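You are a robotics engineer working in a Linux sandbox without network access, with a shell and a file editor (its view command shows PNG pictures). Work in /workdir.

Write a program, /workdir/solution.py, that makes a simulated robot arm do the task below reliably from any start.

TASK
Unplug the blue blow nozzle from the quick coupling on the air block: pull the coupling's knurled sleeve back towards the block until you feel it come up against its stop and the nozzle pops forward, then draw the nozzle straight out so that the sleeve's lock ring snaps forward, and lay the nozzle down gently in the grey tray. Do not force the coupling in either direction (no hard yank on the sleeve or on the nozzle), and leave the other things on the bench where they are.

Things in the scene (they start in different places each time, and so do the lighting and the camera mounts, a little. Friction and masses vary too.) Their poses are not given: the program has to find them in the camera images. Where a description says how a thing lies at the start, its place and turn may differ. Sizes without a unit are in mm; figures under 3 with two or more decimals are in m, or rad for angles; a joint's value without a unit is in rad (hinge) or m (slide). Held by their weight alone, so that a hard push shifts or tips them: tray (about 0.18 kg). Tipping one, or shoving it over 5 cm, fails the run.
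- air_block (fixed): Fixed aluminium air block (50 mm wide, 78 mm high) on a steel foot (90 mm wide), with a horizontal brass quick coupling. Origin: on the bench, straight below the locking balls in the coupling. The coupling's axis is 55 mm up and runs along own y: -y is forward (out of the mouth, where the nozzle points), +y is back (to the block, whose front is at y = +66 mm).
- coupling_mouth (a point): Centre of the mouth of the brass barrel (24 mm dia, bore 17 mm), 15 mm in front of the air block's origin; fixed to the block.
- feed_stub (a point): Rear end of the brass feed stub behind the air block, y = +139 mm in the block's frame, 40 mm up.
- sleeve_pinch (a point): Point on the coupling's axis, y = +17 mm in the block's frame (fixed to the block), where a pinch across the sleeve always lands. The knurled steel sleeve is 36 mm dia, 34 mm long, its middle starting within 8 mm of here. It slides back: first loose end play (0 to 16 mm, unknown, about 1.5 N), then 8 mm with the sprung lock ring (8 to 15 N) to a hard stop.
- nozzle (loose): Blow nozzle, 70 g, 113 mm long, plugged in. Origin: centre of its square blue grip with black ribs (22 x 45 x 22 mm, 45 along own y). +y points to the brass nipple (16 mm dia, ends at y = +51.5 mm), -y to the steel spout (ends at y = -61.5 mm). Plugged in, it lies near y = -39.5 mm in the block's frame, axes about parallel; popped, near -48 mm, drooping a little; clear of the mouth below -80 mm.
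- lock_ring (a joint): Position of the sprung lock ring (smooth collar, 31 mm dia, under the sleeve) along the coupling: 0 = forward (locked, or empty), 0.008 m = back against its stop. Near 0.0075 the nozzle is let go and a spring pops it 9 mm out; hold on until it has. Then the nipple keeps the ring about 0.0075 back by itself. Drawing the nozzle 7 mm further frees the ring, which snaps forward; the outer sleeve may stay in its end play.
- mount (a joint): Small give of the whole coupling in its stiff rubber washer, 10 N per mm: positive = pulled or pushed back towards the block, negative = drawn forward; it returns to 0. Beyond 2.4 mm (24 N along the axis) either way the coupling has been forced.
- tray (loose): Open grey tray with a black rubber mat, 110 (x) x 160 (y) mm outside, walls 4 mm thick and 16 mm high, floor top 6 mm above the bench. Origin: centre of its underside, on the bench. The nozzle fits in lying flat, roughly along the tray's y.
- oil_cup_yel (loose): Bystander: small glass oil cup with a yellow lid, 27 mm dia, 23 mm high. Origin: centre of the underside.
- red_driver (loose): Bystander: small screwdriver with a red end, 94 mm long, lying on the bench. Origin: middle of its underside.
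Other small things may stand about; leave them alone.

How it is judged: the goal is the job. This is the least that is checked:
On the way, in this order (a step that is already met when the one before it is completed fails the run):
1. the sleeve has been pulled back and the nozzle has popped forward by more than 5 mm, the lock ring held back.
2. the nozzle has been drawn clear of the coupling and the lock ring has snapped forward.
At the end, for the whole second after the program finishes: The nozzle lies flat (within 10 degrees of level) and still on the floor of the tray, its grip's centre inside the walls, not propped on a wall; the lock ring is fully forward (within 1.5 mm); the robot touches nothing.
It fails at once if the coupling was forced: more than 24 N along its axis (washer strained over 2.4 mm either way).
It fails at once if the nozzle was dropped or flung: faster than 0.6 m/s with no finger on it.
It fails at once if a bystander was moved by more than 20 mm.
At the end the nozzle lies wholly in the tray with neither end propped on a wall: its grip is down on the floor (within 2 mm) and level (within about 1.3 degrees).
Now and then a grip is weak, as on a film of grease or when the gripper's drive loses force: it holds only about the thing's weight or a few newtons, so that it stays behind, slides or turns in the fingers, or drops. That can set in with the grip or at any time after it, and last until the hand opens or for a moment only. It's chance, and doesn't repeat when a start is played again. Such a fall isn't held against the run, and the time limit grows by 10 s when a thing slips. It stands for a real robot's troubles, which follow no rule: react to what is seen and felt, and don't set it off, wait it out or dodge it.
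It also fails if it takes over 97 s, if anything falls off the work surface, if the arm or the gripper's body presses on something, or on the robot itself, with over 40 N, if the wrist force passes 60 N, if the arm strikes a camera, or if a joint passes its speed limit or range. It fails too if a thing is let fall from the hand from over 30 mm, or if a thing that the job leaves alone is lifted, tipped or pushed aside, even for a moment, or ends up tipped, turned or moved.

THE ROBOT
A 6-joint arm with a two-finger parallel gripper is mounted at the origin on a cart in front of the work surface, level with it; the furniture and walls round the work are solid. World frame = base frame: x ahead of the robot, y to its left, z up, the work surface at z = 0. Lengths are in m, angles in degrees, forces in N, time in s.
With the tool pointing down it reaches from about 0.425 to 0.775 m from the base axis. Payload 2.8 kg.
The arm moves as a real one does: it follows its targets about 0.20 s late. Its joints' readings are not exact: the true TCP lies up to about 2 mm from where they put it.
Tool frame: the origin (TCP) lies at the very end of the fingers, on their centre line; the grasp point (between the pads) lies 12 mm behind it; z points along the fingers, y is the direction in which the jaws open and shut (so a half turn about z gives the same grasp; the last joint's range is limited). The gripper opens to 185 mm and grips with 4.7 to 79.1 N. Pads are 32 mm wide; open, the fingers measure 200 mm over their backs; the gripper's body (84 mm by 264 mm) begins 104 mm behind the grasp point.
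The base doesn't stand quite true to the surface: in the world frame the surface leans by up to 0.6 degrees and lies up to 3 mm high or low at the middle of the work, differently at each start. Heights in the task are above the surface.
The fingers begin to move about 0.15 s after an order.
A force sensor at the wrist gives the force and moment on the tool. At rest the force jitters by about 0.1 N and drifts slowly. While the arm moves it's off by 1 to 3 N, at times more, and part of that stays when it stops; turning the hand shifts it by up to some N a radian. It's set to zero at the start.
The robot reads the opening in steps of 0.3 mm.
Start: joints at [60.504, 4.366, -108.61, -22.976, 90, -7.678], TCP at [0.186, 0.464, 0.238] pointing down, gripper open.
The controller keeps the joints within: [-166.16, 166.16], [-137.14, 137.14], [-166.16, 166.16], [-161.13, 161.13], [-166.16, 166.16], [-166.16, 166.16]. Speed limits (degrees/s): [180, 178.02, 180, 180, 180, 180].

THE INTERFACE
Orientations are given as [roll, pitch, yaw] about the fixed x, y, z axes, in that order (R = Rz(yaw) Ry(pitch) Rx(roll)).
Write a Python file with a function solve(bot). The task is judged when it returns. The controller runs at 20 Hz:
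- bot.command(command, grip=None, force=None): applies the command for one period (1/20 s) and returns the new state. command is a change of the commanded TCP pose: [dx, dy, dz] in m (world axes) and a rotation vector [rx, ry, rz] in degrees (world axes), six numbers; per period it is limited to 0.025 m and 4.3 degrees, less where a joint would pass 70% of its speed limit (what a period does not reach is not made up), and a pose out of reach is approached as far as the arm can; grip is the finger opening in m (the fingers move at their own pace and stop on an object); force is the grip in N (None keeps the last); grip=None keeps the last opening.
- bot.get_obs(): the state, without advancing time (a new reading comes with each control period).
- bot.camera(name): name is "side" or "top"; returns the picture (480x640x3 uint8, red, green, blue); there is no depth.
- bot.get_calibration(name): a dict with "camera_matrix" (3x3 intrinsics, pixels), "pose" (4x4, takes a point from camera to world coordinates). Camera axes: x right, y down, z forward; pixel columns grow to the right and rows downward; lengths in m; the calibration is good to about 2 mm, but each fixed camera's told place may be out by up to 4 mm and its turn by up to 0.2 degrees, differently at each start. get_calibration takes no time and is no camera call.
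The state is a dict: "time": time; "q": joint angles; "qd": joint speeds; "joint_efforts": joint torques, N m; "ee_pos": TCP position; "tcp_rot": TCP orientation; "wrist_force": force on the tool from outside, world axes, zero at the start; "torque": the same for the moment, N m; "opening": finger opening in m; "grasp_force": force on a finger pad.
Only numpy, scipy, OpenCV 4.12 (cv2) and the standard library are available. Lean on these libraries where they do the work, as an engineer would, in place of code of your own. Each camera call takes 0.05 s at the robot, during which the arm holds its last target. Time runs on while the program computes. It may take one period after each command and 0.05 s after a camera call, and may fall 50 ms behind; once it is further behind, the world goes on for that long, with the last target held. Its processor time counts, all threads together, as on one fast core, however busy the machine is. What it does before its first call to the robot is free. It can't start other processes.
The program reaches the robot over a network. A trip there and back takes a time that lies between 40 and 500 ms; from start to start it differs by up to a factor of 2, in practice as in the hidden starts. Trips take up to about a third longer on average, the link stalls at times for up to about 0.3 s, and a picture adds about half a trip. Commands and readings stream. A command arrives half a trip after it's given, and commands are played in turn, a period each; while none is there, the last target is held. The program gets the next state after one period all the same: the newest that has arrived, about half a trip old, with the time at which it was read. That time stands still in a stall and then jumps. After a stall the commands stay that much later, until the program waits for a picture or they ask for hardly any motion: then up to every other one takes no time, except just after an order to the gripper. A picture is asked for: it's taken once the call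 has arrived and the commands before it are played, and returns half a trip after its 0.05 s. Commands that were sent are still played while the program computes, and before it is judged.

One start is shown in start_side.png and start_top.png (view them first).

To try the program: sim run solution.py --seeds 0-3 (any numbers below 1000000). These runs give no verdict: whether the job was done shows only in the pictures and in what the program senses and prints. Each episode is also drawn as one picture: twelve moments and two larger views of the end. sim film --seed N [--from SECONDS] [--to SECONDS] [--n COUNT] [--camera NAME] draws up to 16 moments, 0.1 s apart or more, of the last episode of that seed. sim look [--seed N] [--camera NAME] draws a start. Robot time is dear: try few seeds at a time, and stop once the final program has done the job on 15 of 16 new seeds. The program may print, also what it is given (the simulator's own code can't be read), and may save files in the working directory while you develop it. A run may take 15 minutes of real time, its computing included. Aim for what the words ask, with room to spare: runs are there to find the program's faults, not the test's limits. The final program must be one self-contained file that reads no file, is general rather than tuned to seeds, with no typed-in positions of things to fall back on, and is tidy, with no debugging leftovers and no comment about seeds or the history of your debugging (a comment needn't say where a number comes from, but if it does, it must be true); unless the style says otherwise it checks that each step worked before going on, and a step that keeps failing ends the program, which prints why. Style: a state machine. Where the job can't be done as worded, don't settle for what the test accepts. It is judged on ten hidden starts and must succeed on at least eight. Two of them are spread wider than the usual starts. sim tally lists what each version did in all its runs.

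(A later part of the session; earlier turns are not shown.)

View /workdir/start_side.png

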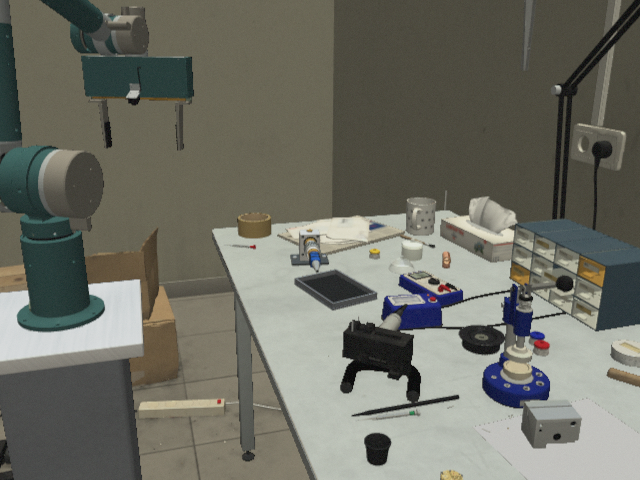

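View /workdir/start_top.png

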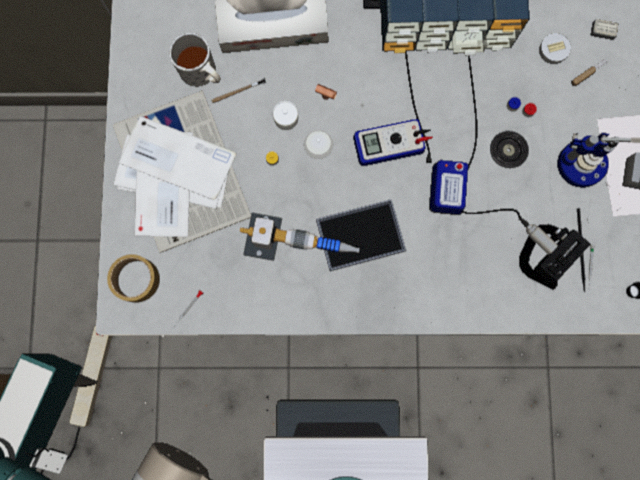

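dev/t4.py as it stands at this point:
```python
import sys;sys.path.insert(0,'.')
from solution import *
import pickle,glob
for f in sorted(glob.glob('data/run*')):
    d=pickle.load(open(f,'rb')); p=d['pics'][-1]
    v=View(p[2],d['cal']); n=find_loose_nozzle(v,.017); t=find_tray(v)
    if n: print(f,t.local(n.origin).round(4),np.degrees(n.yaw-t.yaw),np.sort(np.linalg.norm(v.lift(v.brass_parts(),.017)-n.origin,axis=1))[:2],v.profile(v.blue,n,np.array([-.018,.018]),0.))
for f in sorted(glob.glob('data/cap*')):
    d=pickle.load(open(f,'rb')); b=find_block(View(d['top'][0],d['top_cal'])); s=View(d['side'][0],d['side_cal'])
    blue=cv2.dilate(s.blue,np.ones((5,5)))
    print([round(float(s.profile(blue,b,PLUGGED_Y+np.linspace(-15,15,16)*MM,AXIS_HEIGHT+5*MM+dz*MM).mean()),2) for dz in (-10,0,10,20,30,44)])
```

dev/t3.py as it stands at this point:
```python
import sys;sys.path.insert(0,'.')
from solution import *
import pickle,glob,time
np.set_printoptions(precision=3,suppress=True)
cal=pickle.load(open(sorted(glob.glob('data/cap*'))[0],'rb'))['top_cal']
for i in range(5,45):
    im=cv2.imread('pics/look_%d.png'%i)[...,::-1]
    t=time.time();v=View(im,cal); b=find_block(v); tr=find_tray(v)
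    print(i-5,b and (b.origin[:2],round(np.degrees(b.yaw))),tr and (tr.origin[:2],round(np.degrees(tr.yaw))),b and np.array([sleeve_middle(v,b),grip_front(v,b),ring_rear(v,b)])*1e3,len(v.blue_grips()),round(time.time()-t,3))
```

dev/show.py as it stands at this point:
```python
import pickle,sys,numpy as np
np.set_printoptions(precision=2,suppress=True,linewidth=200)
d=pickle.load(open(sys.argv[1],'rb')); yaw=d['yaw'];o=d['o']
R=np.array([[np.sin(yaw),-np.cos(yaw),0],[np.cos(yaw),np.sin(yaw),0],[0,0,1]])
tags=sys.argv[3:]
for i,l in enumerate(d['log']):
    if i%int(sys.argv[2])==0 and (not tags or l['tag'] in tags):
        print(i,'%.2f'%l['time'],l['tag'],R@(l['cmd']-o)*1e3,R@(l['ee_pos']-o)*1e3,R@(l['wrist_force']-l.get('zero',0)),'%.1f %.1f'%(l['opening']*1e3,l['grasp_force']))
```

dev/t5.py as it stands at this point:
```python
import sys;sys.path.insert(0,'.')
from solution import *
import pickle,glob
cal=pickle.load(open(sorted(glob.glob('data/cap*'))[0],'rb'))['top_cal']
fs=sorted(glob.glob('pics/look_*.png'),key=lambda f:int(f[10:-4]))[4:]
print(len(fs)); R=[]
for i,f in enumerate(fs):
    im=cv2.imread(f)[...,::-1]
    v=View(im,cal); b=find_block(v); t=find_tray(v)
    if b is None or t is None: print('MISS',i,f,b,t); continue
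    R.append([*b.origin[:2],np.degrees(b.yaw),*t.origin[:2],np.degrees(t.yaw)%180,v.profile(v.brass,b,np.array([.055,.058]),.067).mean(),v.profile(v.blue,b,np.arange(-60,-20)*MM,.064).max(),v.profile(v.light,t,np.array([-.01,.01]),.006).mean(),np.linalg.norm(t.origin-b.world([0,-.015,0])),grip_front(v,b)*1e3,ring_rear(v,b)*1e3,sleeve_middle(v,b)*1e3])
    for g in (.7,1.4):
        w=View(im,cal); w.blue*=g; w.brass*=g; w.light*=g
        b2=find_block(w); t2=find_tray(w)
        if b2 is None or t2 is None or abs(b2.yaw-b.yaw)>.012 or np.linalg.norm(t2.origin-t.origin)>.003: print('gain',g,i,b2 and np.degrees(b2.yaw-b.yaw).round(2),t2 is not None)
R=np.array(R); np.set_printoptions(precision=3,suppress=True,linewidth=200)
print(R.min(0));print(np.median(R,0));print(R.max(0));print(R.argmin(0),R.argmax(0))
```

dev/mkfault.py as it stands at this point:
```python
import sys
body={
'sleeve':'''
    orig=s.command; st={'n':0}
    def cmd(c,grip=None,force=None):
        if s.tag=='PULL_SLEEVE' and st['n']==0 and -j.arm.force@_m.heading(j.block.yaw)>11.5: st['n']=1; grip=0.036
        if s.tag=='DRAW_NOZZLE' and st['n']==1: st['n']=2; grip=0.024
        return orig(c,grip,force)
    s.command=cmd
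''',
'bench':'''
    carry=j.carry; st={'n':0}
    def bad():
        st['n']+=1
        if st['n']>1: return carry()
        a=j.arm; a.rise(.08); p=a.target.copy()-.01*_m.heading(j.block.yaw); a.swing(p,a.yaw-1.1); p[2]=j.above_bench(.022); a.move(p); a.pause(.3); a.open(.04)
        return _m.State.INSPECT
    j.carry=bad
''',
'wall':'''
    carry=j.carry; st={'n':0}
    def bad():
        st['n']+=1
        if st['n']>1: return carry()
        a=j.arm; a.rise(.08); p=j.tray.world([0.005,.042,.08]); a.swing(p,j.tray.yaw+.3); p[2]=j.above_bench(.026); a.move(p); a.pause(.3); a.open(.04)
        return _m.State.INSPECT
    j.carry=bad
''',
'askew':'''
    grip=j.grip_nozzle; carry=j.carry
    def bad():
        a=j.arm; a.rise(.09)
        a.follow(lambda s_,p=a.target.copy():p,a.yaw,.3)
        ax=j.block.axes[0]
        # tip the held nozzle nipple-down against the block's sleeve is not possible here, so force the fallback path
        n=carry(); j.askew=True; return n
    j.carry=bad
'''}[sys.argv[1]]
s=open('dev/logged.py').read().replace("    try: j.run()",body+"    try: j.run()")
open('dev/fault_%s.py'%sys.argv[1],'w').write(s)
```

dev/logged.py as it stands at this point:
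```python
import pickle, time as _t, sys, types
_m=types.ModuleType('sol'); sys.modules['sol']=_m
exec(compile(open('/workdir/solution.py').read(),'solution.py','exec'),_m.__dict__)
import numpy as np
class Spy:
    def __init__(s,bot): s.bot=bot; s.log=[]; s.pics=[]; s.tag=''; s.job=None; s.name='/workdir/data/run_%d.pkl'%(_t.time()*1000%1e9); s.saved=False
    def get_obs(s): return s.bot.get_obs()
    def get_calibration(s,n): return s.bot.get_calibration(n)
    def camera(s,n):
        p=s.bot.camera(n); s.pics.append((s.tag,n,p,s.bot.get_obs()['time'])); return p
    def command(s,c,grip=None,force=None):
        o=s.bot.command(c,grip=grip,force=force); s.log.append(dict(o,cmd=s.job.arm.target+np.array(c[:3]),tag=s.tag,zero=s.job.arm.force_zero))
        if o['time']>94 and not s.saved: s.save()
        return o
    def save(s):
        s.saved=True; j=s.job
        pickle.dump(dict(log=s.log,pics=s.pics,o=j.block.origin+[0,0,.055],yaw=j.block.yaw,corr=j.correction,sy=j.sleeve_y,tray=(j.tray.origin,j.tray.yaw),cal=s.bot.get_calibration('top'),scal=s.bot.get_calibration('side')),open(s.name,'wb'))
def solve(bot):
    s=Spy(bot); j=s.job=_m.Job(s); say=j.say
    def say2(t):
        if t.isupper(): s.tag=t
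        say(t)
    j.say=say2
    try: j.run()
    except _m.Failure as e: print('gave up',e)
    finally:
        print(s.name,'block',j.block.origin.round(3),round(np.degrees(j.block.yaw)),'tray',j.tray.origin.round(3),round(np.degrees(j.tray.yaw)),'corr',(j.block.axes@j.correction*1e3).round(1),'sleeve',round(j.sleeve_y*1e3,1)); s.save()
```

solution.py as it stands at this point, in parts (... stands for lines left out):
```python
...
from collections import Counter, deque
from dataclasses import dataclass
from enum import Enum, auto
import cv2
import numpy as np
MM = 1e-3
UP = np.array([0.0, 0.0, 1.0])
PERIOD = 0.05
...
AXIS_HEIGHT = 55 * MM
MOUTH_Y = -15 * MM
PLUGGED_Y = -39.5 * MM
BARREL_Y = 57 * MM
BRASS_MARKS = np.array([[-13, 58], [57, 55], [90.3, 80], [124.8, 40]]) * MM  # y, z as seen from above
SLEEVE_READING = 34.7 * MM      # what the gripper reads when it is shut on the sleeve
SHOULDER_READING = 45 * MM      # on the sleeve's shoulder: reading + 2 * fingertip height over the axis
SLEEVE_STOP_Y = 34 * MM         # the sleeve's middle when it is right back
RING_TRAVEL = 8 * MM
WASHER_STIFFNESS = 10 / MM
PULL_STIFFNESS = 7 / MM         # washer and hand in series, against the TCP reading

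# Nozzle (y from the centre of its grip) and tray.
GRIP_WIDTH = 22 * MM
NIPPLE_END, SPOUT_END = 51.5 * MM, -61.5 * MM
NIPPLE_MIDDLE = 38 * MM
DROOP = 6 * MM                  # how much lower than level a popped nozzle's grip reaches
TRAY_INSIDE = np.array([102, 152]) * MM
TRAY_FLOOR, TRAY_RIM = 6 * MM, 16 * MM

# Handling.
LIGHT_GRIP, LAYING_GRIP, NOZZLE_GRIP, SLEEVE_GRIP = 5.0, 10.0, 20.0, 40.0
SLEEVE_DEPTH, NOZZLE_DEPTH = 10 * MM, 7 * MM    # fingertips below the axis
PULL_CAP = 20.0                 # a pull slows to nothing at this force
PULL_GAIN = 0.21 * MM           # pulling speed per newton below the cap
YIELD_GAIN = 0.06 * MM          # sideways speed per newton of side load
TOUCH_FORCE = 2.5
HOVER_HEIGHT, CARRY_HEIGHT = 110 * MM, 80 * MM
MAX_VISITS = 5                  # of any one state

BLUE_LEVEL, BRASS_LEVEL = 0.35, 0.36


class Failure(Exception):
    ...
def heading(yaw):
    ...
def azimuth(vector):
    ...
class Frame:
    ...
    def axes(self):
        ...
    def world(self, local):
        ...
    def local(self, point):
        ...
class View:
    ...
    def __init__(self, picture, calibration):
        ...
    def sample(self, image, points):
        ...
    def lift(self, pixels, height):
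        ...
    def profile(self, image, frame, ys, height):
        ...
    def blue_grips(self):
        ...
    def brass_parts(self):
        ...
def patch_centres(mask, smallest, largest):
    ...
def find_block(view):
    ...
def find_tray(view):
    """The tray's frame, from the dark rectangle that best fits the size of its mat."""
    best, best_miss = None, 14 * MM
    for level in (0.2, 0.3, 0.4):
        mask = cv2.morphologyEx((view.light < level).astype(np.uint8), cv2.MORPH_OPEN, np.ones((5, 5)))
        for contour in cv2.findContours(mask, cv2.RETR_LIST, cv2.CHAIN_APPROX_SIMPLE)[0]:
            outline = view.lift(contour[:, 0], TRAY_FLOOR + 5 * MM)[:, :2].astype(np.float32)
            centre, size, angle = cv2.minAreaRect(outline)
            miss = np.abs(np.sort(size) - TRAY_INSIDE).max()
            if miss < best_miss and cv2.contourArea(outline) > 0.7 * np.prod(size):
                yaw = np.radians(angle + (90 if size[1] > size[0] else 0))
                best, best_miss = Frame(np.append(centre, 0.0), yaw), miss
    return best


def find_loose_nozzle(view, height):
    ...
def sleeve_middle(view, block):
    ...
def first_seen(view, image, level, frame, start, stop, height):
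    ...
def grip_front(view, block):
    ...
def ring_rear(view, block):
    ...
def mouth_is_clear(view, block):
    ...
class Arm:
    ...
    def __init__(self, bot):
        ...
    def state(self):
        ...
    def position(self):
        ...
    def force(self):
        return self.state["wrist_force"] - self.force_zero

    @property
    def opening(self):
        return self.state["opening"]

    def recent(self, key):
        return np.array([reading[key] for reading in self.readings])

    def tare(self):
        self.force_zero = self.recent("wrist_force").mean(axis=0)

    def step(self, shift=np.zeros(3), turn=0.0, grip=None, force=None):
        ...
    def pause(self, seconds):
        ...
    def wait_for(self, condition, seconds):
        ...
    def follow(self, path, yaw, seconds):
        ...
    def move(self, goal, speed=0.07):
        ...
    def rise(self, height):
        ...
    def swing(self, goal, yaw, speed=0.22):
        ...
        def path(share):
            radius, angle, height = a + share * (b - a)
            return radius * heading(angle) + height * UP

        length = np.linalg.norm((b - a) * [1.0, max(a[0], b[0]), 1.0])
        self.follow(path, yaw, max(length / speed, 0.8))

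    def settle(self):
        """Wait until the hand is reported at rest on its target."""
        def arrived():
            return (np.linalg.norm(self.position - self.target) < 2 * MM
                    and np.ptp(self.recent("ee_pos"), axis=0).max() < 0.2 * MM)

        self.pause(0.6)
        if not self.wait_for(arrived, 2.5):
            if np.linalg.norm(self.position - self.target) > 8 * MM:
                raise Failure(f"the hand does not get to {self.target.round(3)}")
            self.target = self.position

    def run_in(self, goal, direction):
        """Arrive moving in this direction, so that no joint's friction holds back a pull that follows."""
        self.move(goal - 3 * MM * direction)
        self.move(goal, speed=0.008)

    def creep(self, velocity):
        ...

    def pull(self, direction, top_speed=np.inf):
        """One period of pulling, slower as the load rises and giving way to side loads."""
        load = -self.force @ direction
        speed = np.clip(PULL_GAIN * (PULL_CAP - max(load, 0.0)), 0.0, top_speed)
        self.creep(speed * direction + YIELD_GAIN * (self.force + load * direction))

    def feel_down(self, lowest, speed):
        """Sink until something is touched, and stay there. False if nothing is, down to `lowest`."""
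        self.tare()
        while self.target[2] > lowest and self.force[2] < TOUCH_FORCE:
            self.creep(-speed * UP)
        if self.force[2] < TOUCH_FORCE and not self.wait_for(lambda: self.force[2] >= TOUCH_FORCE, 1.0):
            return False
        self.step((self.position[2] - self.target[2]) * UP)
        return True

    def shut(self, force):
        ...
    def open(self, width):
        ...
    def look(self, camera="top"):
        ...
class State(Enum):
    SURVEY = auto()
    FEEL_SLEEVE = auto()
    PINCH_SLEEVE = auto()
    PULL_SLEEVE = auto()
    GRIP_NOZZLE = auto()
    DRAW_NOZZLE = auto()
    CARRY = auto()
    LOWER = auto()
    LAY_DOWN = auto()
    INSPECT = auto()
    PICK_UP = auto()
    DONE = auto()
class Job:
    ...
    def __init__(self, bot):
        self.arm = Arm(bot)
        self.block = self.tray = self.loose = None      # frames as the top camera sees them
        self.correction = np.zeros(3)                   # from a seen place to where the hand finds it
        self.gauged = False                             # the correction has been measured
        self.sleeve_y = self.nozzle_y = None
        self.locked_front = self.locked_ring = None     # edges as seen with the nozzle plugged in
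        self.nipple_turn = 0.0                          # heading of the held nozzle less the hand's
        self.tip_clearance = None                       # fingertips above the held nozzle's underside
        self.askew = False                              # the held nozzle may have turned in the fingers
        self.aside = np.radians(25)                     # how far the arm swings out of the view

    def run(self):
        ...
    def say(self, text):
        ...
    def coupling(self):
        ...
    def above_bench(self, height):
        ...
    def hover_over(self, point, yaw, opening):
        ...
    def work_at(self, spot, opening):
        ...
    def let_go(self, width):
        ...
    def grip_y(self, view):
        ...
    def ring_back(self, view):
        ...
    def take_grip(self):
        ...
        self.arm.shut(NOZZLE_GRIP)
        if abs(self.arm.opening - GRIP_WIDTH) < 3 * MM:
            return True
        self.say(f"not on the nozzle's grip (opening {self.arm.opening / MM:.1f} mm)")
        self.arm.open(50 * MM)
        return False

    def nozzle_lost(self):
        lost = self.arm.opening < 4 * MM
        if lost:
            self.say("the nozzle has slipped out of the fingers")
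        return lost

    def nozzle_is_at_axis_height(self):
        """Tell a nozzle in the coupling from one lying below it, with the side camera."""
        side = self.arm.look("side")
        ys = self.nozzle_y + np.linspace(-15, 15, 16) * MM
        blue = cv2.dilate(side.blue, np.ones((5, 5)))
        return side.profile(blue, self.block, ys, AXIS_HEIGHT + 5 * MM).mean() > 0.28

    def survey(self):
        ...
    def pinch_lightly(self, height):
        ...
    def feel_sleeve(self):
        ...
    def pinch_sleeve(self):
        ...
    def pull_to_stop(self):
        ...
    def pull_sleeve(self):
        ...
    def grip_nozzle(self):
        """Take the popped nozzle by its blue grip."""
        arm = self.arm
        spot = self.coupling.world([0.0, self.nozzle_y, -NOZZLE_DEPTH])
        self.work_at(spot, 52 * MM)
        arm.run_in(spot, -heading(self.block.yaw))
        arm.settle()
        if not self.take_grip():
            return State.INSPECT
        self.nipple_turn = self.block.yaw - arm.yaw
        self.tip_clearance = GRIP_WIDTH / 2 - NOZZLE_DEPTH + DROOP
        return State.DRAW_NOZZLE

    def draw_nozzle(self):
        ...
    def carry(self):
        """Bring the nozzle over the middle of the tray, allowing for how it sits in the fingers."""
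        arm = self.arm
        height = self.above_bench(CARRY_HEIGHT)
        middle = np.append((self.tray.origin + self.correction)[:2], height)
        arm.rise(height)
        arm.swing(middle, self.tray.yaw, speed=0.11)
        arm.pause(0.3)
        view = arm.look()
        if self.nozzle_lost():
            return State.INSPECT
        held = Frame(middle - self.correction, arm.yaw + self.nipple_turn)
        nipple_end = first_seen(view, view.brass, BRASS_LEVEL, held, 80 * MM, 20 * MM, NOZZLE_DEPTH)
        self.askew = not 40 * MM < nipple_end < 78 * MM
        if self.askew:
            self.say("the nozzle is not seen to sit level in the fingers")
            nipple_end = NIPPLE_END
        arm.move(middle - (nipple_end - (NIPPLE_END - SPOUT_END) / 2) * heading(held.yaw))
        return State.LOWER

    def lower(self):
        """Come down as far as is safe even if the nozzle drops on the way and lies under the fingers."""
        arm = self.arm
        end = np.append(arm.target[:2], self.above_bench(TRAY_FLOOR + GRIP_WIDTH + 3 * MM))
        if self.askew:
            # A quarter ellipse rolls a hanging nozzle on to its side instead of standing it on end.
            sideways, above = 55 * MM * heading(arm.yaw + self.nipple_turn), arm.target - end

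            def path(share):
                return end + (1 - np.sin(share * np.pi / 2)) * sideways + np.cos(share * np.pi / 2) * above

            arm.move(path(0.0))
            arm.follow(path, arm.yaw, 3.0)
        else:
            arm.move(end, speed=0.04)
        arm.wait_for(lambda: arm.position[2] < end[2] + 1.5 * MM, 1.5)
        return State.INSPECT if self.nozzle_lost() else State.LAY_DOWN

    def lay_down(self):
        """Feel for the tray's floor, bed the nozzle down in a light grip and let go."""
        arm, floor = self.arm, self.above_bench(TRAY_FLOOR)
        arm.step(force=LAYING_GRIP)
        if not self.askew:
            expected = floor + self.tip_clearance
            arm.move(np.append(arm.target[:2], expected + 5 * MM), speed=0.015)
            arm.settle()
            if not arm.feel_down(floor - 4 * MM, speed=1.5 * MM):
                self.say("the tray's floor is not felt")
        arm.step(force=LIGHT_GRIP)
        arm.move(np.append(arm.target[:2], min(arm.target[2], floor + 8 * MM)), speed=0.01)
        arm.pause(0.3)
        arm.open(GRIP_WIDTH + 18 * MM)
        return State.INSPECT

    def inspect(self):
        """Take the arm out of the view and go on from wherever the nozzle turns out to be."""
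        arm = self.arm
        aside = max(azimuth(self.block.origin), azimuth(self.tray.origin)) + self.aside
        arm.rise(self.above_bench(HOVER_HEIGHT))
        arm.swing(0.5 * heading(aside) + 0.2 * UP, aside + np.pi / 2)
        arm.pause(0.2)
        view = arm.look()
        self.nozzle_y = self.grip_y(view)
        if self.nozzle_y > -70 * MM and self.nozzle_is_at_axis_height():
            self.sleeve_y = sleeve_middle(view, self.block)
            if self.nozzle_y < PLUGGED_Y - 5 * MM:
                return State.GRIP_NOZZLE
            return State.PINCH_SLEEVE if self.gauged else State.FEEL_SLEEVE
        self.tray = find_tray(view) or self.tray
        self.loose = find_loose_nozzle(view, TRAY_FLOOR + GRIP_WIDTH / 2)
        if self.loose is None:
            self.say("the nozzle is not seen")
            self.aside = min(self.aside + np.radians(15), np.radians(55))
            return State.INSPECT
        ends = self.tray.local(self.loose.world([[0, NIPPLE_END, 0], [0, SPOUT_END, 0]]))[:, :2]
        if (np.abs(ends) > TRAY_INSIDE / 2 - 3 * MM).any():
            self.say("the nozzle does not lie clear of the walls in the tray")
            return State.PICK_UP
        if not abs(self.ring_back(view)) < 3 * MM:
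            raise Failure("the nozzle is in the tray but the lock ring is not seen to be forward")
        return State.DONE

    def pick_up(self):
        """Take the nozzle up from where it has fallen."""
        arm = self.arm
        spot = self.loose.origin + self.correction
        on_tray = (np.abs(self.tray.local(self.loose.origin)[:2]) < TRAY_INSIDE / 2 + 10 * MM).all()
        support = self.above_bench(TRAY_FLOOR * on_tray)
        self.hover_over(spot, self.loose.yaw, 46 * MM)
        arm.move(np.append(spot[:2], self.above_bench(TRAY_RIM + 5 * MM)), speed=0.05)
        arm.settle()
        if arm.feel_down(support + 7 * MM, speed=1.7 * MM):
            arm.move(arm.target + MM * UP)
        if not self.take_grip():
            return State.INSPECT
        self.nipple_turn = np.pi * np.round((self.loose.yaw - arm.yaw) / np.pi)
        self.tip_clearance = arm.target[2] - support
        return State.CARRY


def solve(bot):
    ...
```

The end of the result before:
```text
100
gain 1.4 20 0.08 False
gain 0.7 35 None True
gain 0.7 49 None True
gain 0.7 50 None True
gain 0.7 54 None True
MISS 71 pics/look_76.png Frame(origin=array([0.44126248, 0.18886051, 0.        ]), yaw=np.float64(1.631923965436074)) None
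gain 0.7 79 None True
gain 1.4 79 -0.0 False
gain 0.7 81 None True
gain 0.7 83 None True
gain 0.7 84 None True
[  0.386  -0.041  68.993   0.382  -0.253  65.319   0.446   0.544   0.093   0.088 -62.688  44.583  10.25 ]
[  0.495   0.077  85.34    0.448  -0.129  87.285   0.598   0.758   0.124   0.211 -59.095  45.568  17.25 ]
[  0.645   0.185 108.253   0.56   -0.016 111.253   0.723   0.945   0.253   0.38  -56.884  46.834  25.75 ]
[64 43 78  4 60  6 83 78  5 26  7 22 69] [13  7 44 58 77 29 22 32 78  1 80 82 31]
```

```bash
cd /workdir; python3 -c "
import cv2,numpy as np
t=[cv2.resize(cv2.imread('pics/look_%d.png'%(i+5))[180:350,170:520],None,fx=2.6,fy=2.6,interpolation=cv2.INTER_CUBIC) for i in (71,79,84,35,20,50)]
cv2.imwrite('dev/z.png',np.vstack([np.hstack(t[i:i+2]) for i in (0,2,4)]))"
```

View /workdir/dev/z.png

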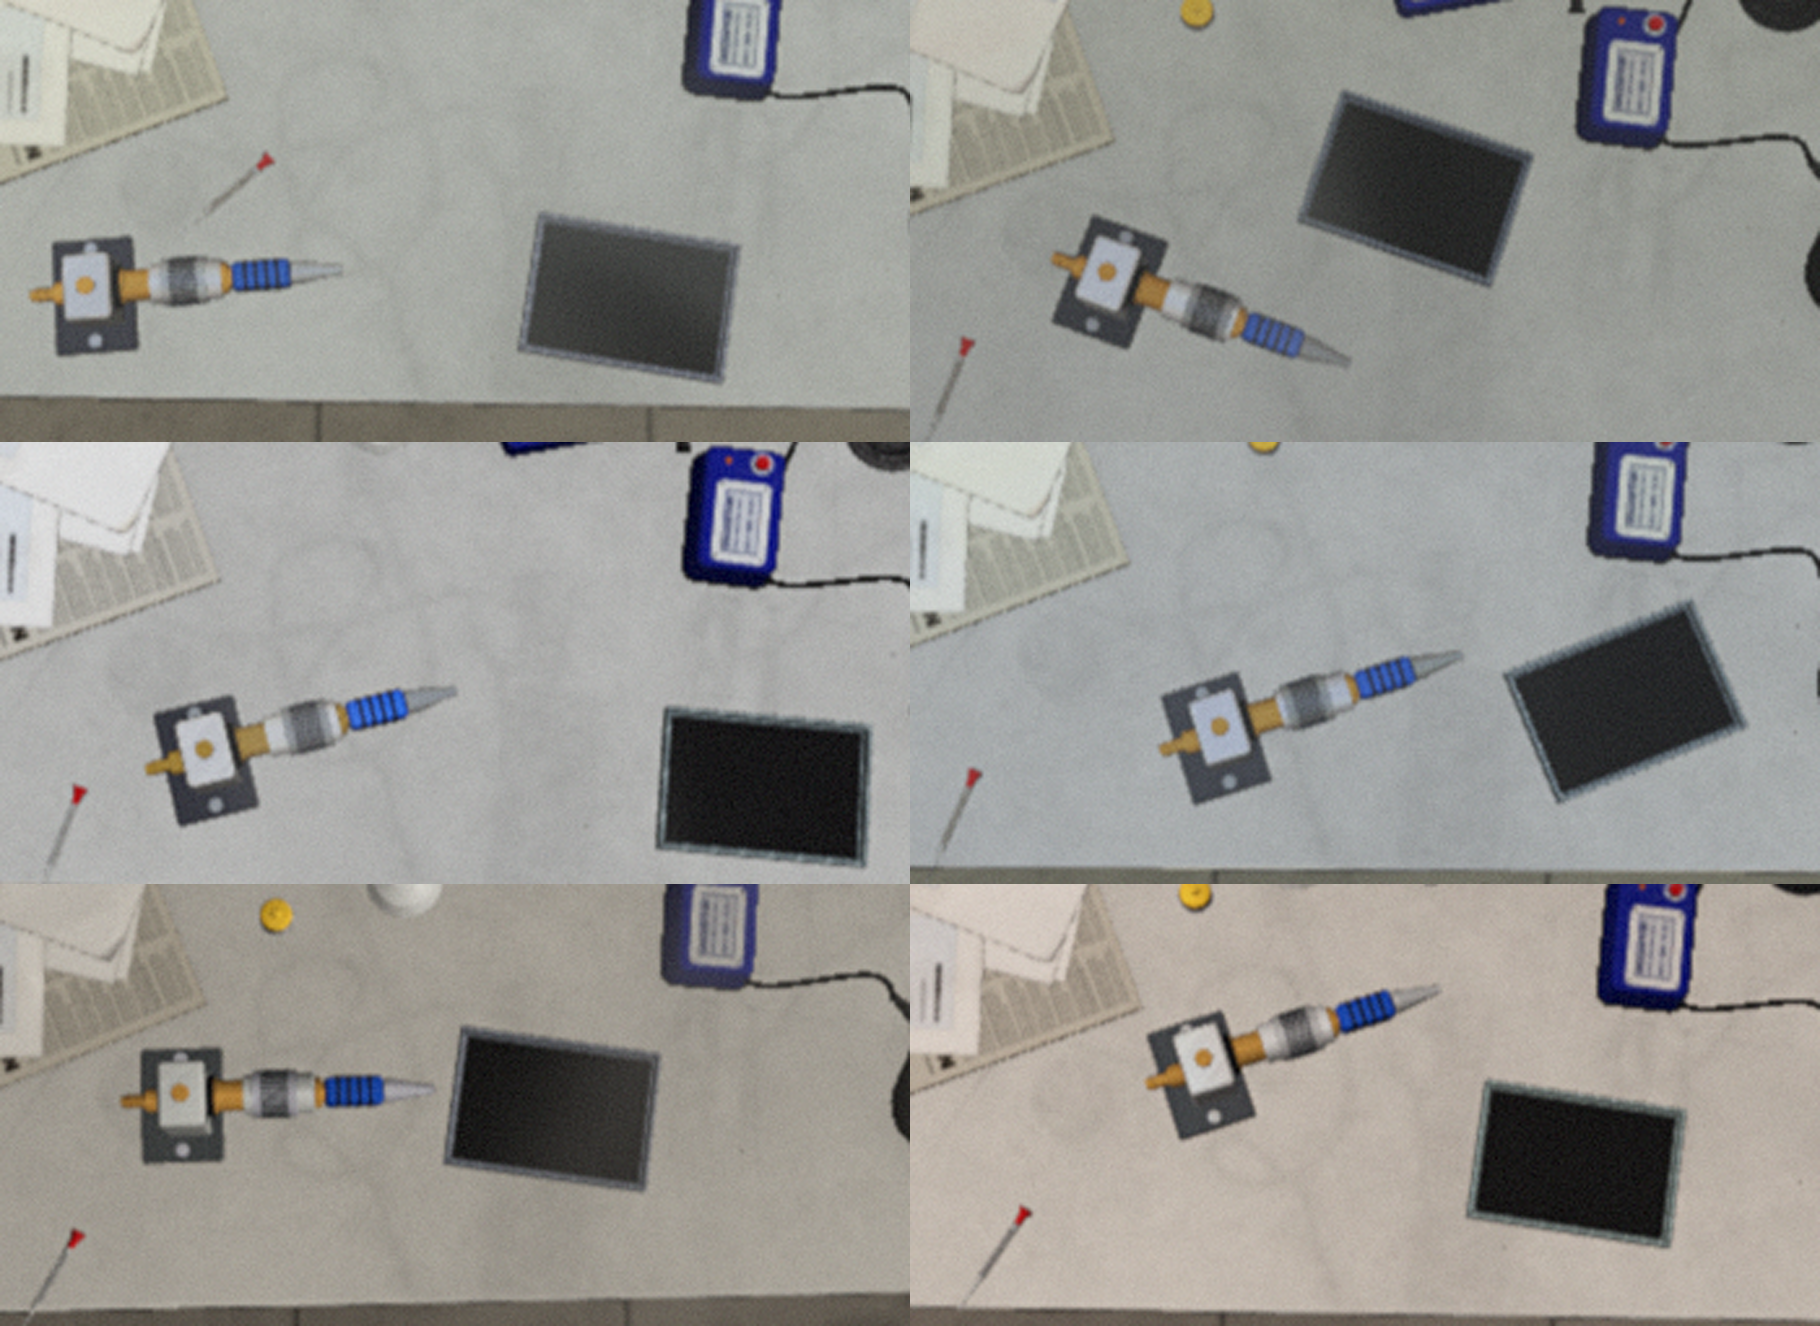

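```bash
cd /workdir; python3 - <<'E'
import sys;sys.path.insert(0,'.')
from solution import *
import pickle,glob
cal=pickle.load(open(sorted(glob.glob('data/cap*'))[0],'rb'))['top_cal']
fs=sorted(glob.glob('pics/look_*.png'),key=lambda f:int(f[10:-4]))[4:]
o=[]
for f in fs:
    v=View(cv2.imread(f)[...,::-1],cal); o.append(np.percentile(v.brass[130:215,190:245],[90,98]))
print(np.percentile(o,[0,50,95,100],axis=0))
a=[]
for f in sorted(glob.glob('data/run*')):
    d=pickle.load(open(f,'rb')); v=View(d['pics'][1][2],d['cal']); a.append([np.percentile(v.blue[330:470,150:450],99.7),np.percentile(v.brass[330:470,200:450],99.7)])
print(np.max(a,0))
E
sed -i 's/^BLUE_LEVEL, BRASS_LEVEL = .*/BLUE_LEVEL, BRASS_LEVEL = 0.27, 0.29/; s/for level in (0.2, 0.3, 0.4):/for level in np.arange(0.2, 0.85, 0.1):      # glare can make the mat quite light/' solution.py; python3 dev/t5.py; python3 dev/t4.py;  python3 dev/t3.py | tail -3
```

```text
[[0.04065061 0.05488849]
 [0.05892152 0.07503215]
 [0.12305409 0.14420504]
 [0.14403969 0.17630991]]
[0.21734297 0.22915964]
100
[  0.386  -0.041  69.063   0.382  -0.253  65.496   0.446   0.543   0.091   0.088 -63.241  44.161  10.25 ]
[  0.495   0.077  86.003   0.448  -0.131  87.265   0.598   0.757   0.125   0.212 -59.372  45.146  17.25 ]
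[  0.645   0.189 108.131   0.562  -0.016 111.093   0.724   0.943   0.333   0.382 -57.437  46.271  25.75 ]
[64 43 79  4 60  6 84 79 12 26  7  7 69] [13 71 44 58 78 29 22 32 71  1 81 30 53]
data/run_217770005.pkl [0.0005 0.0067 0.017 ] 0.40163452693974394 [0.03861283 0.15488952] [0.71713144 0.7245045 ]
data/run_217770377.pkl [-0.0018  0.0046  0.017 ] 0.4944697535738529 [0.03839754 0.3843867 ] [0.7715295 0.7696821]
data/run_218297360.pkl [0.004  0.0068 0.017 ] 1.191885990109777 [0.03820937 0.20632154] [0.7621264  0.76803523]
data/run_218352586.pkl [0.0005 0.0059 0.017 ] 0.8698263505288254 [0.03870334 0.21302165] [0.75921756 0.7761635 ]
data/run_218423906.pkl [-0.0003  0.0069  0.017 ] 0.726062347669594 [0.03727352 0.10882006] [0.6747158 0.6732802]
data/run_218423990.pkl [-0.0008  0.004   0.017 ] 1.305089897394016 [0.0385001  0.37204759] [0.79662293 0.79525715]
data/run_218424077.pkl [0.0006 0.0041 0.017 ] 1.1591085894177104 [0.03839066 0.25831653] [0.6894755  0.72037023]
data/run_218424106.pkl [-0.0004  0.0044  0.017 ] -0.13545033731984865 [0.0383609  0.31099296] [0.7920577 0.8046287]
data/run_218477423.pkl [0.     0.0071 0.017 ] 0.7412070642503154 [0.03763213 0.11405663] [0.7070349  0.71801496]
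data/run_218479669.pkl [0.0007 0.0058 0.017 ] 1.3819794196352007 [0.03836872 0.26015836] [0.89811826 0.89393336]
data/run_218566680.pkl [0.0009 0.0077 0.017 ] 0.5003410097538775 [0.03841286 0.23329552] [0.7107025  0.69481754]
data/run_218626436.pkl [0.0002 0.0057 0.017 ] 0.16174417622782067 [0.03756988 0.3409928 ] [0.7555599 0.7306471]
data/run_218706513.pkl [-0.0018  0.0053  0.017 ] 1.652917992097261 [0.03807649 0.22139005] [0.8239617  0.82450247]
data/run_218824730.pkl [ 0.0023 -0.0042  0.017 ] 1.4441813914675479 [0.03813397 0.1770562 ] [0.66694856 0.69684106]
[0.52, 0.58, 0.4, 0.05, 0.04, 0.01]
[0.4, 0.58, 0.5, 0.16, 0.06, 0.05]
[0.46, 0.58, 0.5, 0.1, 0.06, 0.04]
37 (array([0.49 , 0.131]), 96) (array([ 0.459, -0.237]), 76) [ 12.75  -59.925  45.146] 2 0.024
38 (array([0.488, 0.095]), 94) (array([ 0.423, -0.226]), 100) [ 17.25  -60.477  45.286] 2 0.019
39 (array([0.417, 0.083]), 82) (array([ 0.531, -0.075]), 77) [ 24.75  -59.925  45.146] 2 0.019
```

```bash
cd /workdir; sed -i 's/^BLUE_LEVEL, BRASS_LEVEL = .*/BLUE_LEVEL, BRASS_LEVEL = 0.30, 0.29/' solution.py; python3 dev/t5.py; python3 - <<'E'
import sys;sys.path.insert(0,'.')
from solution import *
import pickle,glob
cal=pickle.load(open(sorted(glob.glob('data/cap*'))[0],'rb'))['top_cal']
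fs=sorted(glob.glob('pics/look_*.png'),key=lambda f:int(f[10:-4]))[4:]
bad=0;near=9
for f in fs:
    v=View(cv2.imread(f)[...,::-1],cal); b=find_block(v); g=b.world([0,PLUGGED_Y,.055])
    for c in v.lift(v.blue_grips(),.055):
        if np.linalg.norm(c-g)>.01: near=min(near,np.linalg.norm(v.lift(v.brass_parts(),.055)-c,axis=1).min())
    n=find_loose_nozzle(v,.055)
    if n is not None and np.linalg.norm(n.origin-g)>.01: bad+=1
print('false nozzles',bad,'nearest brass to a false blue',near)
E
sim run solution.py --seeds 100-107 | grep -v -E "  [A-Z_]+$"
```

```text
100
gain 0.7 79 None True
[  0.386  -0.041  69.066   0.382  -0.253  65.496   0.446   0.543   0.091   0.088 -62.965  44.161  10.25 ]
[  0.495   0.077  86.054   0.448  -0.131  87.265   0.598   0.757   0.125   0.212 -59.372  45.005  17.25 ]
[  0.645   0.189 108.183   0.562  -0.016 111.093   0.723   0.943   0.333   0.382 -57.161  46.271  25.75 ]
[64 43 79  4 60  6 84 79 12 26  7  7 69] [13 71 44 58 78 29 22 32 71  1 81 30 53]
false nozzles 0 nearest brass to a false blue 0.1158205528459873
seed 100: ran (48.66 s)
  peaks (forces smoothed over 0.04 s; joint_speed as a share of its limit): {'wrist_N': 17.38, 'joint_speed': 0.25}
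  printed:
     21.7 s  stop felt at 16.2 N after 8.2 mm of ring travel
     22.6 s  the nozzle has popped by 8.0 mm
     47.1 s  done: the nozzle lies in the tray
seed 101: ran (49.81 s)
  peaks (forces smoothed over 0.04 s; joint_speed as a share of its limit): {'wrist_N': 16.75, 'joint_speed': 0.3}
  printed:
     20.6 s  stop felt at 16.2 N after 8.1 mm of ring travel
     21.5 s  the nozzle has popped by 8.0 mm
     48.2 s  done: the nozzle lies in the tray
seed 102: ran (50.15 s)
  peaks (forces smoothed over 0.04 s; joint_speed as a share of its limit): {'wrist_N': 17.12, 'joint_speed': 0.25}
  printed:
     20.4 s  stop felt at 16.6 N after 8.1 mm of ring travel
     21.4 s  the nozzle has popped by 7.8 mm
     48.5 s  done: the nozzle lies in the tray
seed 103: ran (49.63 s)
  peaks (forces smoothed over 0.04 s; joint_speed as a share of its limit): {'wrist_N': 19.0, 'joint_speed': 0.33}
  printed:
     22.3 s  stop felt at 16.3 N after 7.9 mm of ring travel
     23.4 s  the nozzle has popped by 7.5 mm
     48.0 s  done: the nozzle lies in the tray
seed 104: ran (52.78 s)
  peaks (forces smoothed over 0.04 s; joint_speed as a share of its limit): {'wrist_N': 17.28, 'joint_speed': 0.21}
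  printed:
     22.1 s  stop felt at 16.3 N after 8.1 mm of ring travel
     23.1 s  the nozzle has popped by 7.8 mm
     51.1 s  done: the nozzle lies in the tray
seed 105: ran (52.59 s)
  peaks (forces smoothed over 0.04 s; joint_speed as a share of its limit): {'wrist_N': 17.38, 'joint_speed': 0.27}
  printed:
     22.0 s  stop felt at 16.4 N after 8.1 mm of ring travel
     23.1 s  the nozzle has popped by 7.8 mm
     50.9 s  done: the nozzle lies in the tray
seed 106: ran (51.59 s)
  peaks (forces smoothed over 0.04 s; joint_speed as a share of its limit): {'wrist_N': 17.26, 'joint_speed': 0.29}
  printed:
     23.1 s  stop felt at 16.1 N after 8.1 mm of ring travel
     24.0 s  the nozzle has popped by 7.8 mm
     50.0 s  done: the nozzle lies in the tray
seed 107: ran (51.12 s)
  peaks (forces smoothed over 0.04 s; joint_speed as a share of its limit): {'wrist_N': 17.94, 'joint_speed': 0.31}
  printed:
     23.6 s  stop felt at 16.4 N after 8.1 mm of ring travel
     24.5 s  the nozzle has popped by 7.5 mm
     49.6 s  done: the nozzle lies in the tray
seed 100 drawn, picture: /workdir/pics/film_29_100.png
seed 101 drawn, picture: /workdir/pics/film_29_101.png
seed 102 drawn, picture: /workdir/pics/film_29_102.png
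seed 103 drawn, picture: /workdir/pics/film_29_103.png
seed 104 drawn, picture: /workdir/pics/film_29_104.png
seed 105 drawn, picture: /workdir/pics/film_29_105.png
seed 106 drawn, picture: /workdir/pics/film_29_106.png
seed 107 drawn, picture: /workdir/pics/film_29_107.png
8 run
```

```bash
cd /workdir; python3 - <<'E'
s=open('/workdir/dev/logged.py').read()
body='''
    orig=s.command; st={'n':0}
    def cmd(c,grip=None,force=None):
        if s.tag=='LOWER' and st['n']==0 and j.arm.target[2]<j.above_bench(.036): st['n']=1; grip=0.03
        elif 0<st['n']<8:
            st['n']+=1
            if st['n']==7: grip=0.0
        return orig(c,grip,force)
    s.command=cmd
'''
open('/workdir/dev/fault_drop.py','w').write(s.replace("    try: j.run()",body+"    try: j.run()"))
E
sed -i 's/ANG=55/ANG=65/' dev/fault_askew.py
sim run dev/fault_drop.py --seeds 71; sim run dev/fault_askew.py --seeds 79
```

```text
seed 71: stopped at 40.93 s: the force at the wrist passed 60 N (40.93 s)
  peaks (forces smoothed over 0.04 s; joint_speed as a share of its limit): {'wrist_N': 60.41, 'joint_speed': 0.33}
  printed:
      0.0 s  SURVEY
      0.5 s  FEEL_SLEEVE
      8.8 s  PINCH_SLEEVE
     11.8 s  PULL_SLEEVE
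     22.3 s  stop felt at 16.4 N after 8.1 mm of ring travel
     23.3 s  the nozzle has popped by 8.1 mm
     24.1 s  GRIP_NOZZLE
     27.3 s  DRAW_NOZZLE
     33.7 s  CARRY
     37.8 s  LOWER
     39.7 s  LAY_DOWN
    /workdir/data/run_219425538.pkl block [0.436 0.196 0.   ] 95 tray [ 0.43 -0.13  0.  ] 81 corr [ 2.5  0.  -3.8] sleeve 18.7
seed 71 drawn, picture: /workdir/pics/film_30_71.png
1 run
seed 79: ran (85.02 s, 0.07 s of it while the program computed)
  peaks (forces smoothed over 0.04 s; joint_speed as a share of its limit): {'wrist_N': 18.67, 'joint_speed': 0.27}
  printed:
      0.0 s  SURVEY
      0.3 s  FEEL_SLEEVE
      8.7 s  PINCH_SLEEVE
     11.5 s  PULL_SLEEVE
     23.7 s  stop felt at 16.4 N after 8.1 mm of ring travel
     24.6 s  the nozzle has popped by 8.1 mm
     25.4 s  GRIP_NOZZLE
     32.0 s  DRAW_NOZZLE
     37.9 s  CARRY
     44.6 s  the nozzle is not seen to sit level in the fingers
     44.9 s  LOWER
     50.2 s  LAY_DOWN
     52.8 s  INSPECT
     56.8 s  the nozzle does not lie clear of the walls in the tray
     56.8 s  PICK_UP
     68.1 s  CARRY
     71.0 s  LOWER
     72.7 s  LAY_DOWN
     79.4 s  INSPECT
     83.5 s  done: the nozzle lies in the tray
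    /workdir/data/run_219467036.pkl block [0.443 0.1   0.   ] 71 tray [ 0.561 -0.024  0.   ] 73 corr [ 4.7  0.  -1. ] sleeve 11.3
seed 79 drawn, picture: /workdir/pics/film_31_79.png
1 run
```

```bash
cd /workdir; python3 dev/show.py data/run_219425538.pkl 1 LOWER LAY_DOWN | tail -45; python3 dev/show.py data/run_219467036.pkl 4 LOWER LAY_DOWN | head -45
```

```text
760 45.00 LOWER [155.95 -96.07  24.01] [ 156.16 -102.67   24.81] [ 0.03 -0.09 -2.49] 21.8 20.0
764 45.18 LOWER [155.68 -81.19  24.01] [ 156.64 -102.37   24.79] [ 0.1  -0.32 -2.46] 21.8 20.0
768 45.38 LOWER [155.29 -60.15  24.01] [156.45 -98.89  24.79] [-0.22 -0.43 -2.65] 21.8 20.0
772 45.60 LOWER [155.01 -45.27  24.01] [155.99 -86.35  24.78] [-0.05 -0.03 -2.35] 21.8 20.0
776 45.80 LOWER [154.98 -43.41  24.01] [155.59 -66.87  24.78] [ 0.4   0.04 -1.85] 21.8 20.0
780 46.01 LOWER [155.01 -45.29  23.98] [155.2  -49.31  24.77] [-0.62  0.15 -2.34] 21.8 20.0
784 46.20 LOWER [155.08 -48.95  23.74] [155.02 -43.75  24.75] [-0.08  0.29 -2.35] 21.8 20.0
788 46.41 LOWER [155.18 -54.19  23.02] [155.07 -43.65  24.8 ] [ 0.05 -0.1  -2.35] 21.8 20.0
792 46.60 LOWER [155.3  -60.67  21.47] [155.56 -45.05  24.78] [ 0.29  0.2  -2.17] 21.8 20.0
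796 46.81 LOWER [155.43 -67.88  18.79] [154.95 -51.4   22.69] [-0.23 -0.01 -2.51] 21.8 20.0
800 47.00 LOWER [155.57 -75.22  14.83] [155.15 -57.82  21.91] [ 0.16 -0.03 -2.32] 21.8 20.0
804 47.20 LOWER [155.69 -82.06   9.66] [155.62 -64.85  20.77] [-0.36 -0.   -2.37] 21.8 20.0
808 47.41 LOWER [155.8  -87.86   3.57] [156.57 -72.26  19.37] [ 0.28 -0.15 -2.27] 21.8 20.0
812 47.60 LOWER [155.88 -92.3   -2.97] [156.1  -79.06  13.32] [-0.23  0.06 -2.25] 21.8 20.0
816 47.80 LOWER [155.94 -95.31  -9.4 ] [155.93 -85.28   6.7 ] [-0.4  -0.08 -2.39] 21.8 20.0
820 47.99 LOWER [155.97 -97.05 -15.17] [155.96 -90.01   0.43] [ 0.38  0.1  -2.23] 21.8 20.0
824 48.21 LOWER [155.99 -97.86 -19.84] [157.19 -93.43  -5.3 ] [-4.11 -0.5  11.67] 21.8 20.0
828 48.39 LOWER [155.99 -98.12 -23.1 ] [159.06 -96.34  -8.93] [-3.14 -4.   15.83] 21.8 20.0
832 48.61 LOWER [155.99 -98.16 -24.78] [159.97 -98.24 -13.83] [-0.36 -5.18 14.9 ] 21.8 20.0
836 48.80 LOWER [155.99 -98.16 -24.99] [159.97 -98.75 -17.53] [ 0.01 -5.12 14.33] 21.8 20.0
840 49.01 LOWER [155.99 -98.16 -24.99] [159.77 -98.87 -20.09] [ 0.68 -4.48 12.36] 21.8 20.0
844 49.20 LOWER [155.99 -98.16 -24.99] [159.61 -98.88 -20.96] [ 0.5  -4.52 12.28] 21.8 20.0
848 49.41 LOWER [155.99 -98.16 -24.99] [159.68 -98.86 -20.97] [ 0.13 -4.62 12.93] 21.8 20.0
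852 49.60 LOWER [155.99 -98.16 -24.99] [159.68 -98.87 -20.97] [ 0.01 -4.51 12.82] 21.8 20.0
856 49.80 LOWER [155.99 -98.16 -24.99] [159.69 -98.88 -20.98] [-0.03 -4.48 12.96] 21.8 20.0
860 50.01 LOWER [155.99 -98.16 -24.99] [159.68 -98.89 -20.99] [-0.02 -4.56 12.96] 21.8 20.0
864 50.21 LOWER [155.99 -98.16 -24.99] [159.71 -98.89 -20.95] [ 0.09 -4.5  12.85] 21.8 20.0
868 50.39 LAY_DOWN [155.99 -98.16 -25.13] [159.71 -98.86 -20.95] [-0.09 -4.53 12.89] 21.8 20.0
872 50.60 LAY_DOWN [155.99 -98.16 -26.26] [158.36 -98.97 -22.41] [ 0.91 -1.39  0.92] 21.8 5.0
876 50.79 LAY_DOWN [155.99 -98.16 -28.36] [157.64 -99.06 -23.36] [ 0.78 -1.42  0.95] 21.8 5.0
880 51.00 LAY_DOWN [155.99 -98.16 -31.16] [156.79 -98.69 -24.73] [ 0.52 -1.21  1.12] 21.8 5.0
884 51.19 LAY_DOWN [155.99 -98.16 -34.27] [155.21 -98.73 -27.62] [ 0.87 -1.04  0.44] 21.8 5.0
888 51.41 LAY_DOWN [155.99 -98.16 -37.27] [155.57 -98.67 -30.11] [-0.32 -1.42  0.6 ] 21.8 5.0
892 51.60 LAY_DOWN [155.99 -98.16 -39.77] [155.94 -98.06 -32.59] [-0.03 -1.39  0.73] 21.8 5.0
896 51.80 LAY_DOWN [155.99 -98.16 -41.41] [155.96 -97.72 -35.54] [ 0.12 -1.61  0.34] 21.8 5.0
900 51.99 LAY_DOWN [155.99 -98.16 -41.99] [155.96 -97.62 -38.09] [-0.18 -1.3   0.11] 21.8 5.0
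904 52.18 LAY_DOWN [155.99 -98.16 -41.99] [155.98 -97.64 -39.98] [-0.13 -1.17  0.14] 21.8 5.0
908 52.41 LAY_DOWN [155.99 -98.16 -41.99] [156.02 -97.63 -41.03] [-0.09 -1.33  0.09] 21.8 5.0
912 52.57 LAY_DOWN [155.99 -98.16 -41.99] [156.05 -97.62 -41.14] [-0.34 -1.24  0.52] 21.8 5.0
1264 71.08 LOWER [155.83 -73.95  23.24] [156.02 -78.4   24.84] [-0.24 -0.45 -0.61] 21.8 20.0
1268 71.28 LOWER [155.83 -73.95  17.37] [155.9  -75.84  24.76] [-0.38 -0.52 -0.15] 21.8 20.0
1272 71.44 LOWER [155.83 -73.95   7.08] [155.82 -73.85  24.48] [-0.09 -0.03 -0.2 ] 21.8 20.0
1276 71.67 LOWER [155.83 -73.95  -5.08] [157.18 -73.2   20.91] [-0.41 -0.25 -0.27] 21.8 20.0
1280 71.87 LOWER [155.83 -73.95 -16.1 ] [157.32 -73.28  12.44] [-0.2  -0.31 -0.54] 21.8 20.0
1284 72.06 LOWER [155.83 -73.95 -23.27] [156.26 -73.51   0.53] [-0.15  0.07 -0.38] 21.8 20.0
Traceback (most recent call last):
  File "/workdir/dev/show.py", line 3, in <module>
    d=pickle.load(open(sys.argv[1],'rb')); yaw=d['yaw'];o=d['o']
                  ~~~~^^^^^^^^^^^^^^^^^^
FileNotFoundError: [Errno 2] No such file or directory: 'data/run_219425538.pkl'
```

```bash
cd /workdir; python3 - <<'E'
s=open('solution.py').read()
def rep(a,b):
    global s
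    assert s.count(a)==1,(s.count(a),a)
    s=s.replace(a,b)
def between(a,b,new):
    global s
    i=s.index(a); j=s.index(b,i); s=s[:i]+new+s[j:]
rep("LIGHT_GRIP, LAYING_GRIP, NOZZLE_GRIP, SLEEVE_GRIP = 5.0, 10.0, 20.0, 40.0","LIGHT_GRIP, NOZZLE_GRIP, SLEEVE_GRIP = 5.0, 20.0, 40.0")
rep("TOUCH_FORCE = 2.5\n","SINK_SPEED = 1.8 * MM           # slow enough to meet something hard despite the link's delay\nTOUCH_FORCE, BEDDING_FORCE = 2.5, 12.0\n")
between("DROOP =","TRAY_INSIDE","")
between("        self.tip_clearance = None","        self.askew = False","")
rep("        self.tip_clearance = GRIP_WIDTH / 2 - NOZZLE_DEPTH + DROOP\n","")
rep("        self.tip_clearance = arm.target[2] - support\n","")
between("    def settle(self):","    def run_in",'''    def at_rest(self):
        return np.ptp(self.recent("ee_pos"), axis=0).max() < 0.2 * MM

    def settle(self):
        """Wait until the free hand is reported at rest on its target."""
        self.pause(0.6)
        if not self.wait_for(lambda: self.at_rest() and np.linalg.norm(self.position - self.target) < 2 * MM, 2.5):
            if np.linalg.norm(self.position - self.target) > 8 * MM:
                raise Failure(f"the hand does not get to {self.target.round(3)}")
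            self.target = self.position

''')
between("    def feel_down","    def shut",'''    def sink(self, lowest, until):
        """Creep down until the condition holds, and stay there. False if it does not, down to `lowest`."""
        while self.target[2] > lowest and not until():
            self.creep(-SINK_SPEED * UP)
        if not until() and not self.wait_for(until, 0.8):
            return False
        self.step((self.position[2] - self.target[2]) * UP)
        return True

''')
rep('''    def recent(self, key):''','''    @property
    def empty(self):
        return self.opening < 4 * MM

    def recent(self, key):''')
between("    def nozzle_lost","    def nozzle_is_at",'''    def nozzle_lost(self):
        if self.arm.empty:
            self.say("the nozzle has slipped out of the fingers")
        return self.arm.empty

''')
between("        if self.askew:\n            # A quarter","    def inspect",'''        if self.askew:
            # An arc round its lower end rolls a hanging nozzle on to its side instead of standing it up.
            radius, sweep = 60 * MM, np.radians(70)
            to_nipple = heading(arm.yaw + self.nipple_turn)

            def path(share):
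                return end + radius * ((np.sin(sweep) - np.sin(share * sweep)) * to_nipple
                                       + (np.cos(share * sweep) - np.cos(sweep)) * UP)

            arm.move(np.append(path(0.0)[:2], arm.target[2]))
            arm.move(path(0.0))
            arm.follow(path, arm.yaw, 3.0)
        else:
            arm.move(end, speed=0.04)
        arm.pause(0.6)
        arm.wait_for(arm.at_rest, 2.0)
        return State.INSPECT if self.nozzle_lost() else State.LAY_DOWN

    def lay_down(self):
        """Feel for the tray's floor, bed the nozzle down in a light grip and let go."""
        arm, floor = self.arm, self.above_bench(TRAY_FLOOR)
        arm.tare()
        if not (self.askew or arm.sink(floor - 4 * MM, lambda: arm.force[2] > TOUCH_FORCE or arm.empty)):
            self.say("the tray's floor is not felt")
        arm.step(force=LIGHT_GRIP)
        arm.sink(floor + 8 * MM, lambda: arm.force[2] > BEDDING_FORCE or arm.empty)
        if not self.nozzle_lost():
            arm.open(GRIP_WIDTH + 18 * MM)
        return State.INSPECT

''')
rep("        if arm.feel_down(support + 7 * MM, speed=1.7 * MM):","        arm.tare()\n        if arm.sink(support + 7 * MM, lambda: arm.force[2] > TOUCH_FORCE):")
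open('solution.py','w').write(s)
E
python3 -c "import solution"; sim run dev/fault_drop.py --seeds 71; sim run dev/fault_askew.py --seeds 79; sim run dev/fault_wall.py --seeds 84
```

```text
seed 71: ran (46.45 s)
  peaks (forces smoothed over 0.04 s; joint_speed as a share of its limit): {'wrist_N': 17.47, 'joint_speed': 0.33}
  printed:
      0.0 s  SURVEY
      0.5 s  FEEL_SLEEVE
      8.8 s  PINCH_SLEEVE
     11.8 s  PULL_SLEEVE
     22.3 s  stop felt at 16.4 N after 8.1 mm of ring travel
     23.3 s  the nozzle has popped by 8.1 mm
     24.1 s  GRIP_NOZZLE
     27.3 s  DRAW_NOZZLE
     33.7 s  CARRY
     37.8 s  LOWER
     39.9 s  LAY_DOWN
     40.1 s  the nozzle has slipped out of the fingers
     40.1 s  INSPECT
     44.8 s  done: the nozzle lies in the tray
    /workdir/data/run_219601853.pkl block [0.436 0.196 0.   ] 95 tray [ 0.43  -0.129  0.   ] 82 corr [ 2.5  0.  -3.8] sleeve 18.7
seed 71 drawn, picture: /workdir/pics/film_32_71.png
1 run
seed 79: ran (66.13 s, 0.06 s of it while the program computed)
  peaks (forces smoothed over 0.04 s; joint_speed as a share of its limit): {'wrist_N': 17.3, 'joint_speed': 0.27}
  printed:
      0.0 s  SURVEY
      0.3 s  FEEL_SLEEVE
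      8.7 s  PINCH_SLEEVE
     11.5 s  PULL_SLEEVE
     23.7 s  stop felt at 16.4 N after 8.1 mm of ring travel
     24.6 s  the nozzle has popped by 8.1 mm
     25.4 s  GRIP_NOZZLE
     32.0 s  DRAW_NOZZLE
     37.9 s  CARRY
     44.6 s  the nozzle is not seen to sit level in the fingers
     44.9 s  LOWER
     49.7 s  LAY_DOWN
     60.5 s  INSPECT
     64.6 s  done: the nozzle lies in the tray
    /workdir/data/run_219650343.pkl block [0.443 0.1   0.   ] 71 tray [ 0.558 -0.031  0.   ] 72 corr [ 4.7  0.  -1. ] sleeve 11.3
seed 79 drawn, picture: /workdir/pics/film_33_79.png
1 run
seed 84: ran (86.66 s, 0.07 s of it while the program computed)
  peaks (forces smoothed over 0.04 s; joint_speed as a share of its limit): {'wrist_N': 25.2, 'joint_speed': 0.35}
  printed:
      0.0 s  SURVEY
      0.5 s  FEEL_SLEEVE
      9.1 s  PINCH_SLEEVE
     12.1 s  PULL_SLEEVE
     24.3 s  stop felt at 16.3 N after 8.3 mm of ring travel
     25.3 s  the nozzle has popped by 7.8 mm
     26.1 s  GRIP_NOZZLE
     29.4 s  DRAW_NOZZLE
     33.9 s  the ring is still back: the nozzle has stayed behind
     34.3 s  GRIP_NOZZLE
     37.3 s  DRAW_NOZZLE
     43.7 s  CARRY
     46.7 s  INSPECT
     51.1 s  the nozzle does not lie clear of the walls in the tray
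     51.1 s  PICK_UP
     62.7 s  CARRY
     65.8 s  LOWER
     67.8 s  LAY_DOWN
     80.0 s  INSPECT
     84.9 s  done: the nozzle lies in the tray
    /workdir/data/run_219714100.pkl block [0.475 0.1   0.   ] 105 tray [ 0.436 -0.239  0.   ] 86 corr [0.1 0.  3.1] sleeve 14.2
seed 84 drawn, picture: /workdir/pics/film_34_84.png
1 run
```

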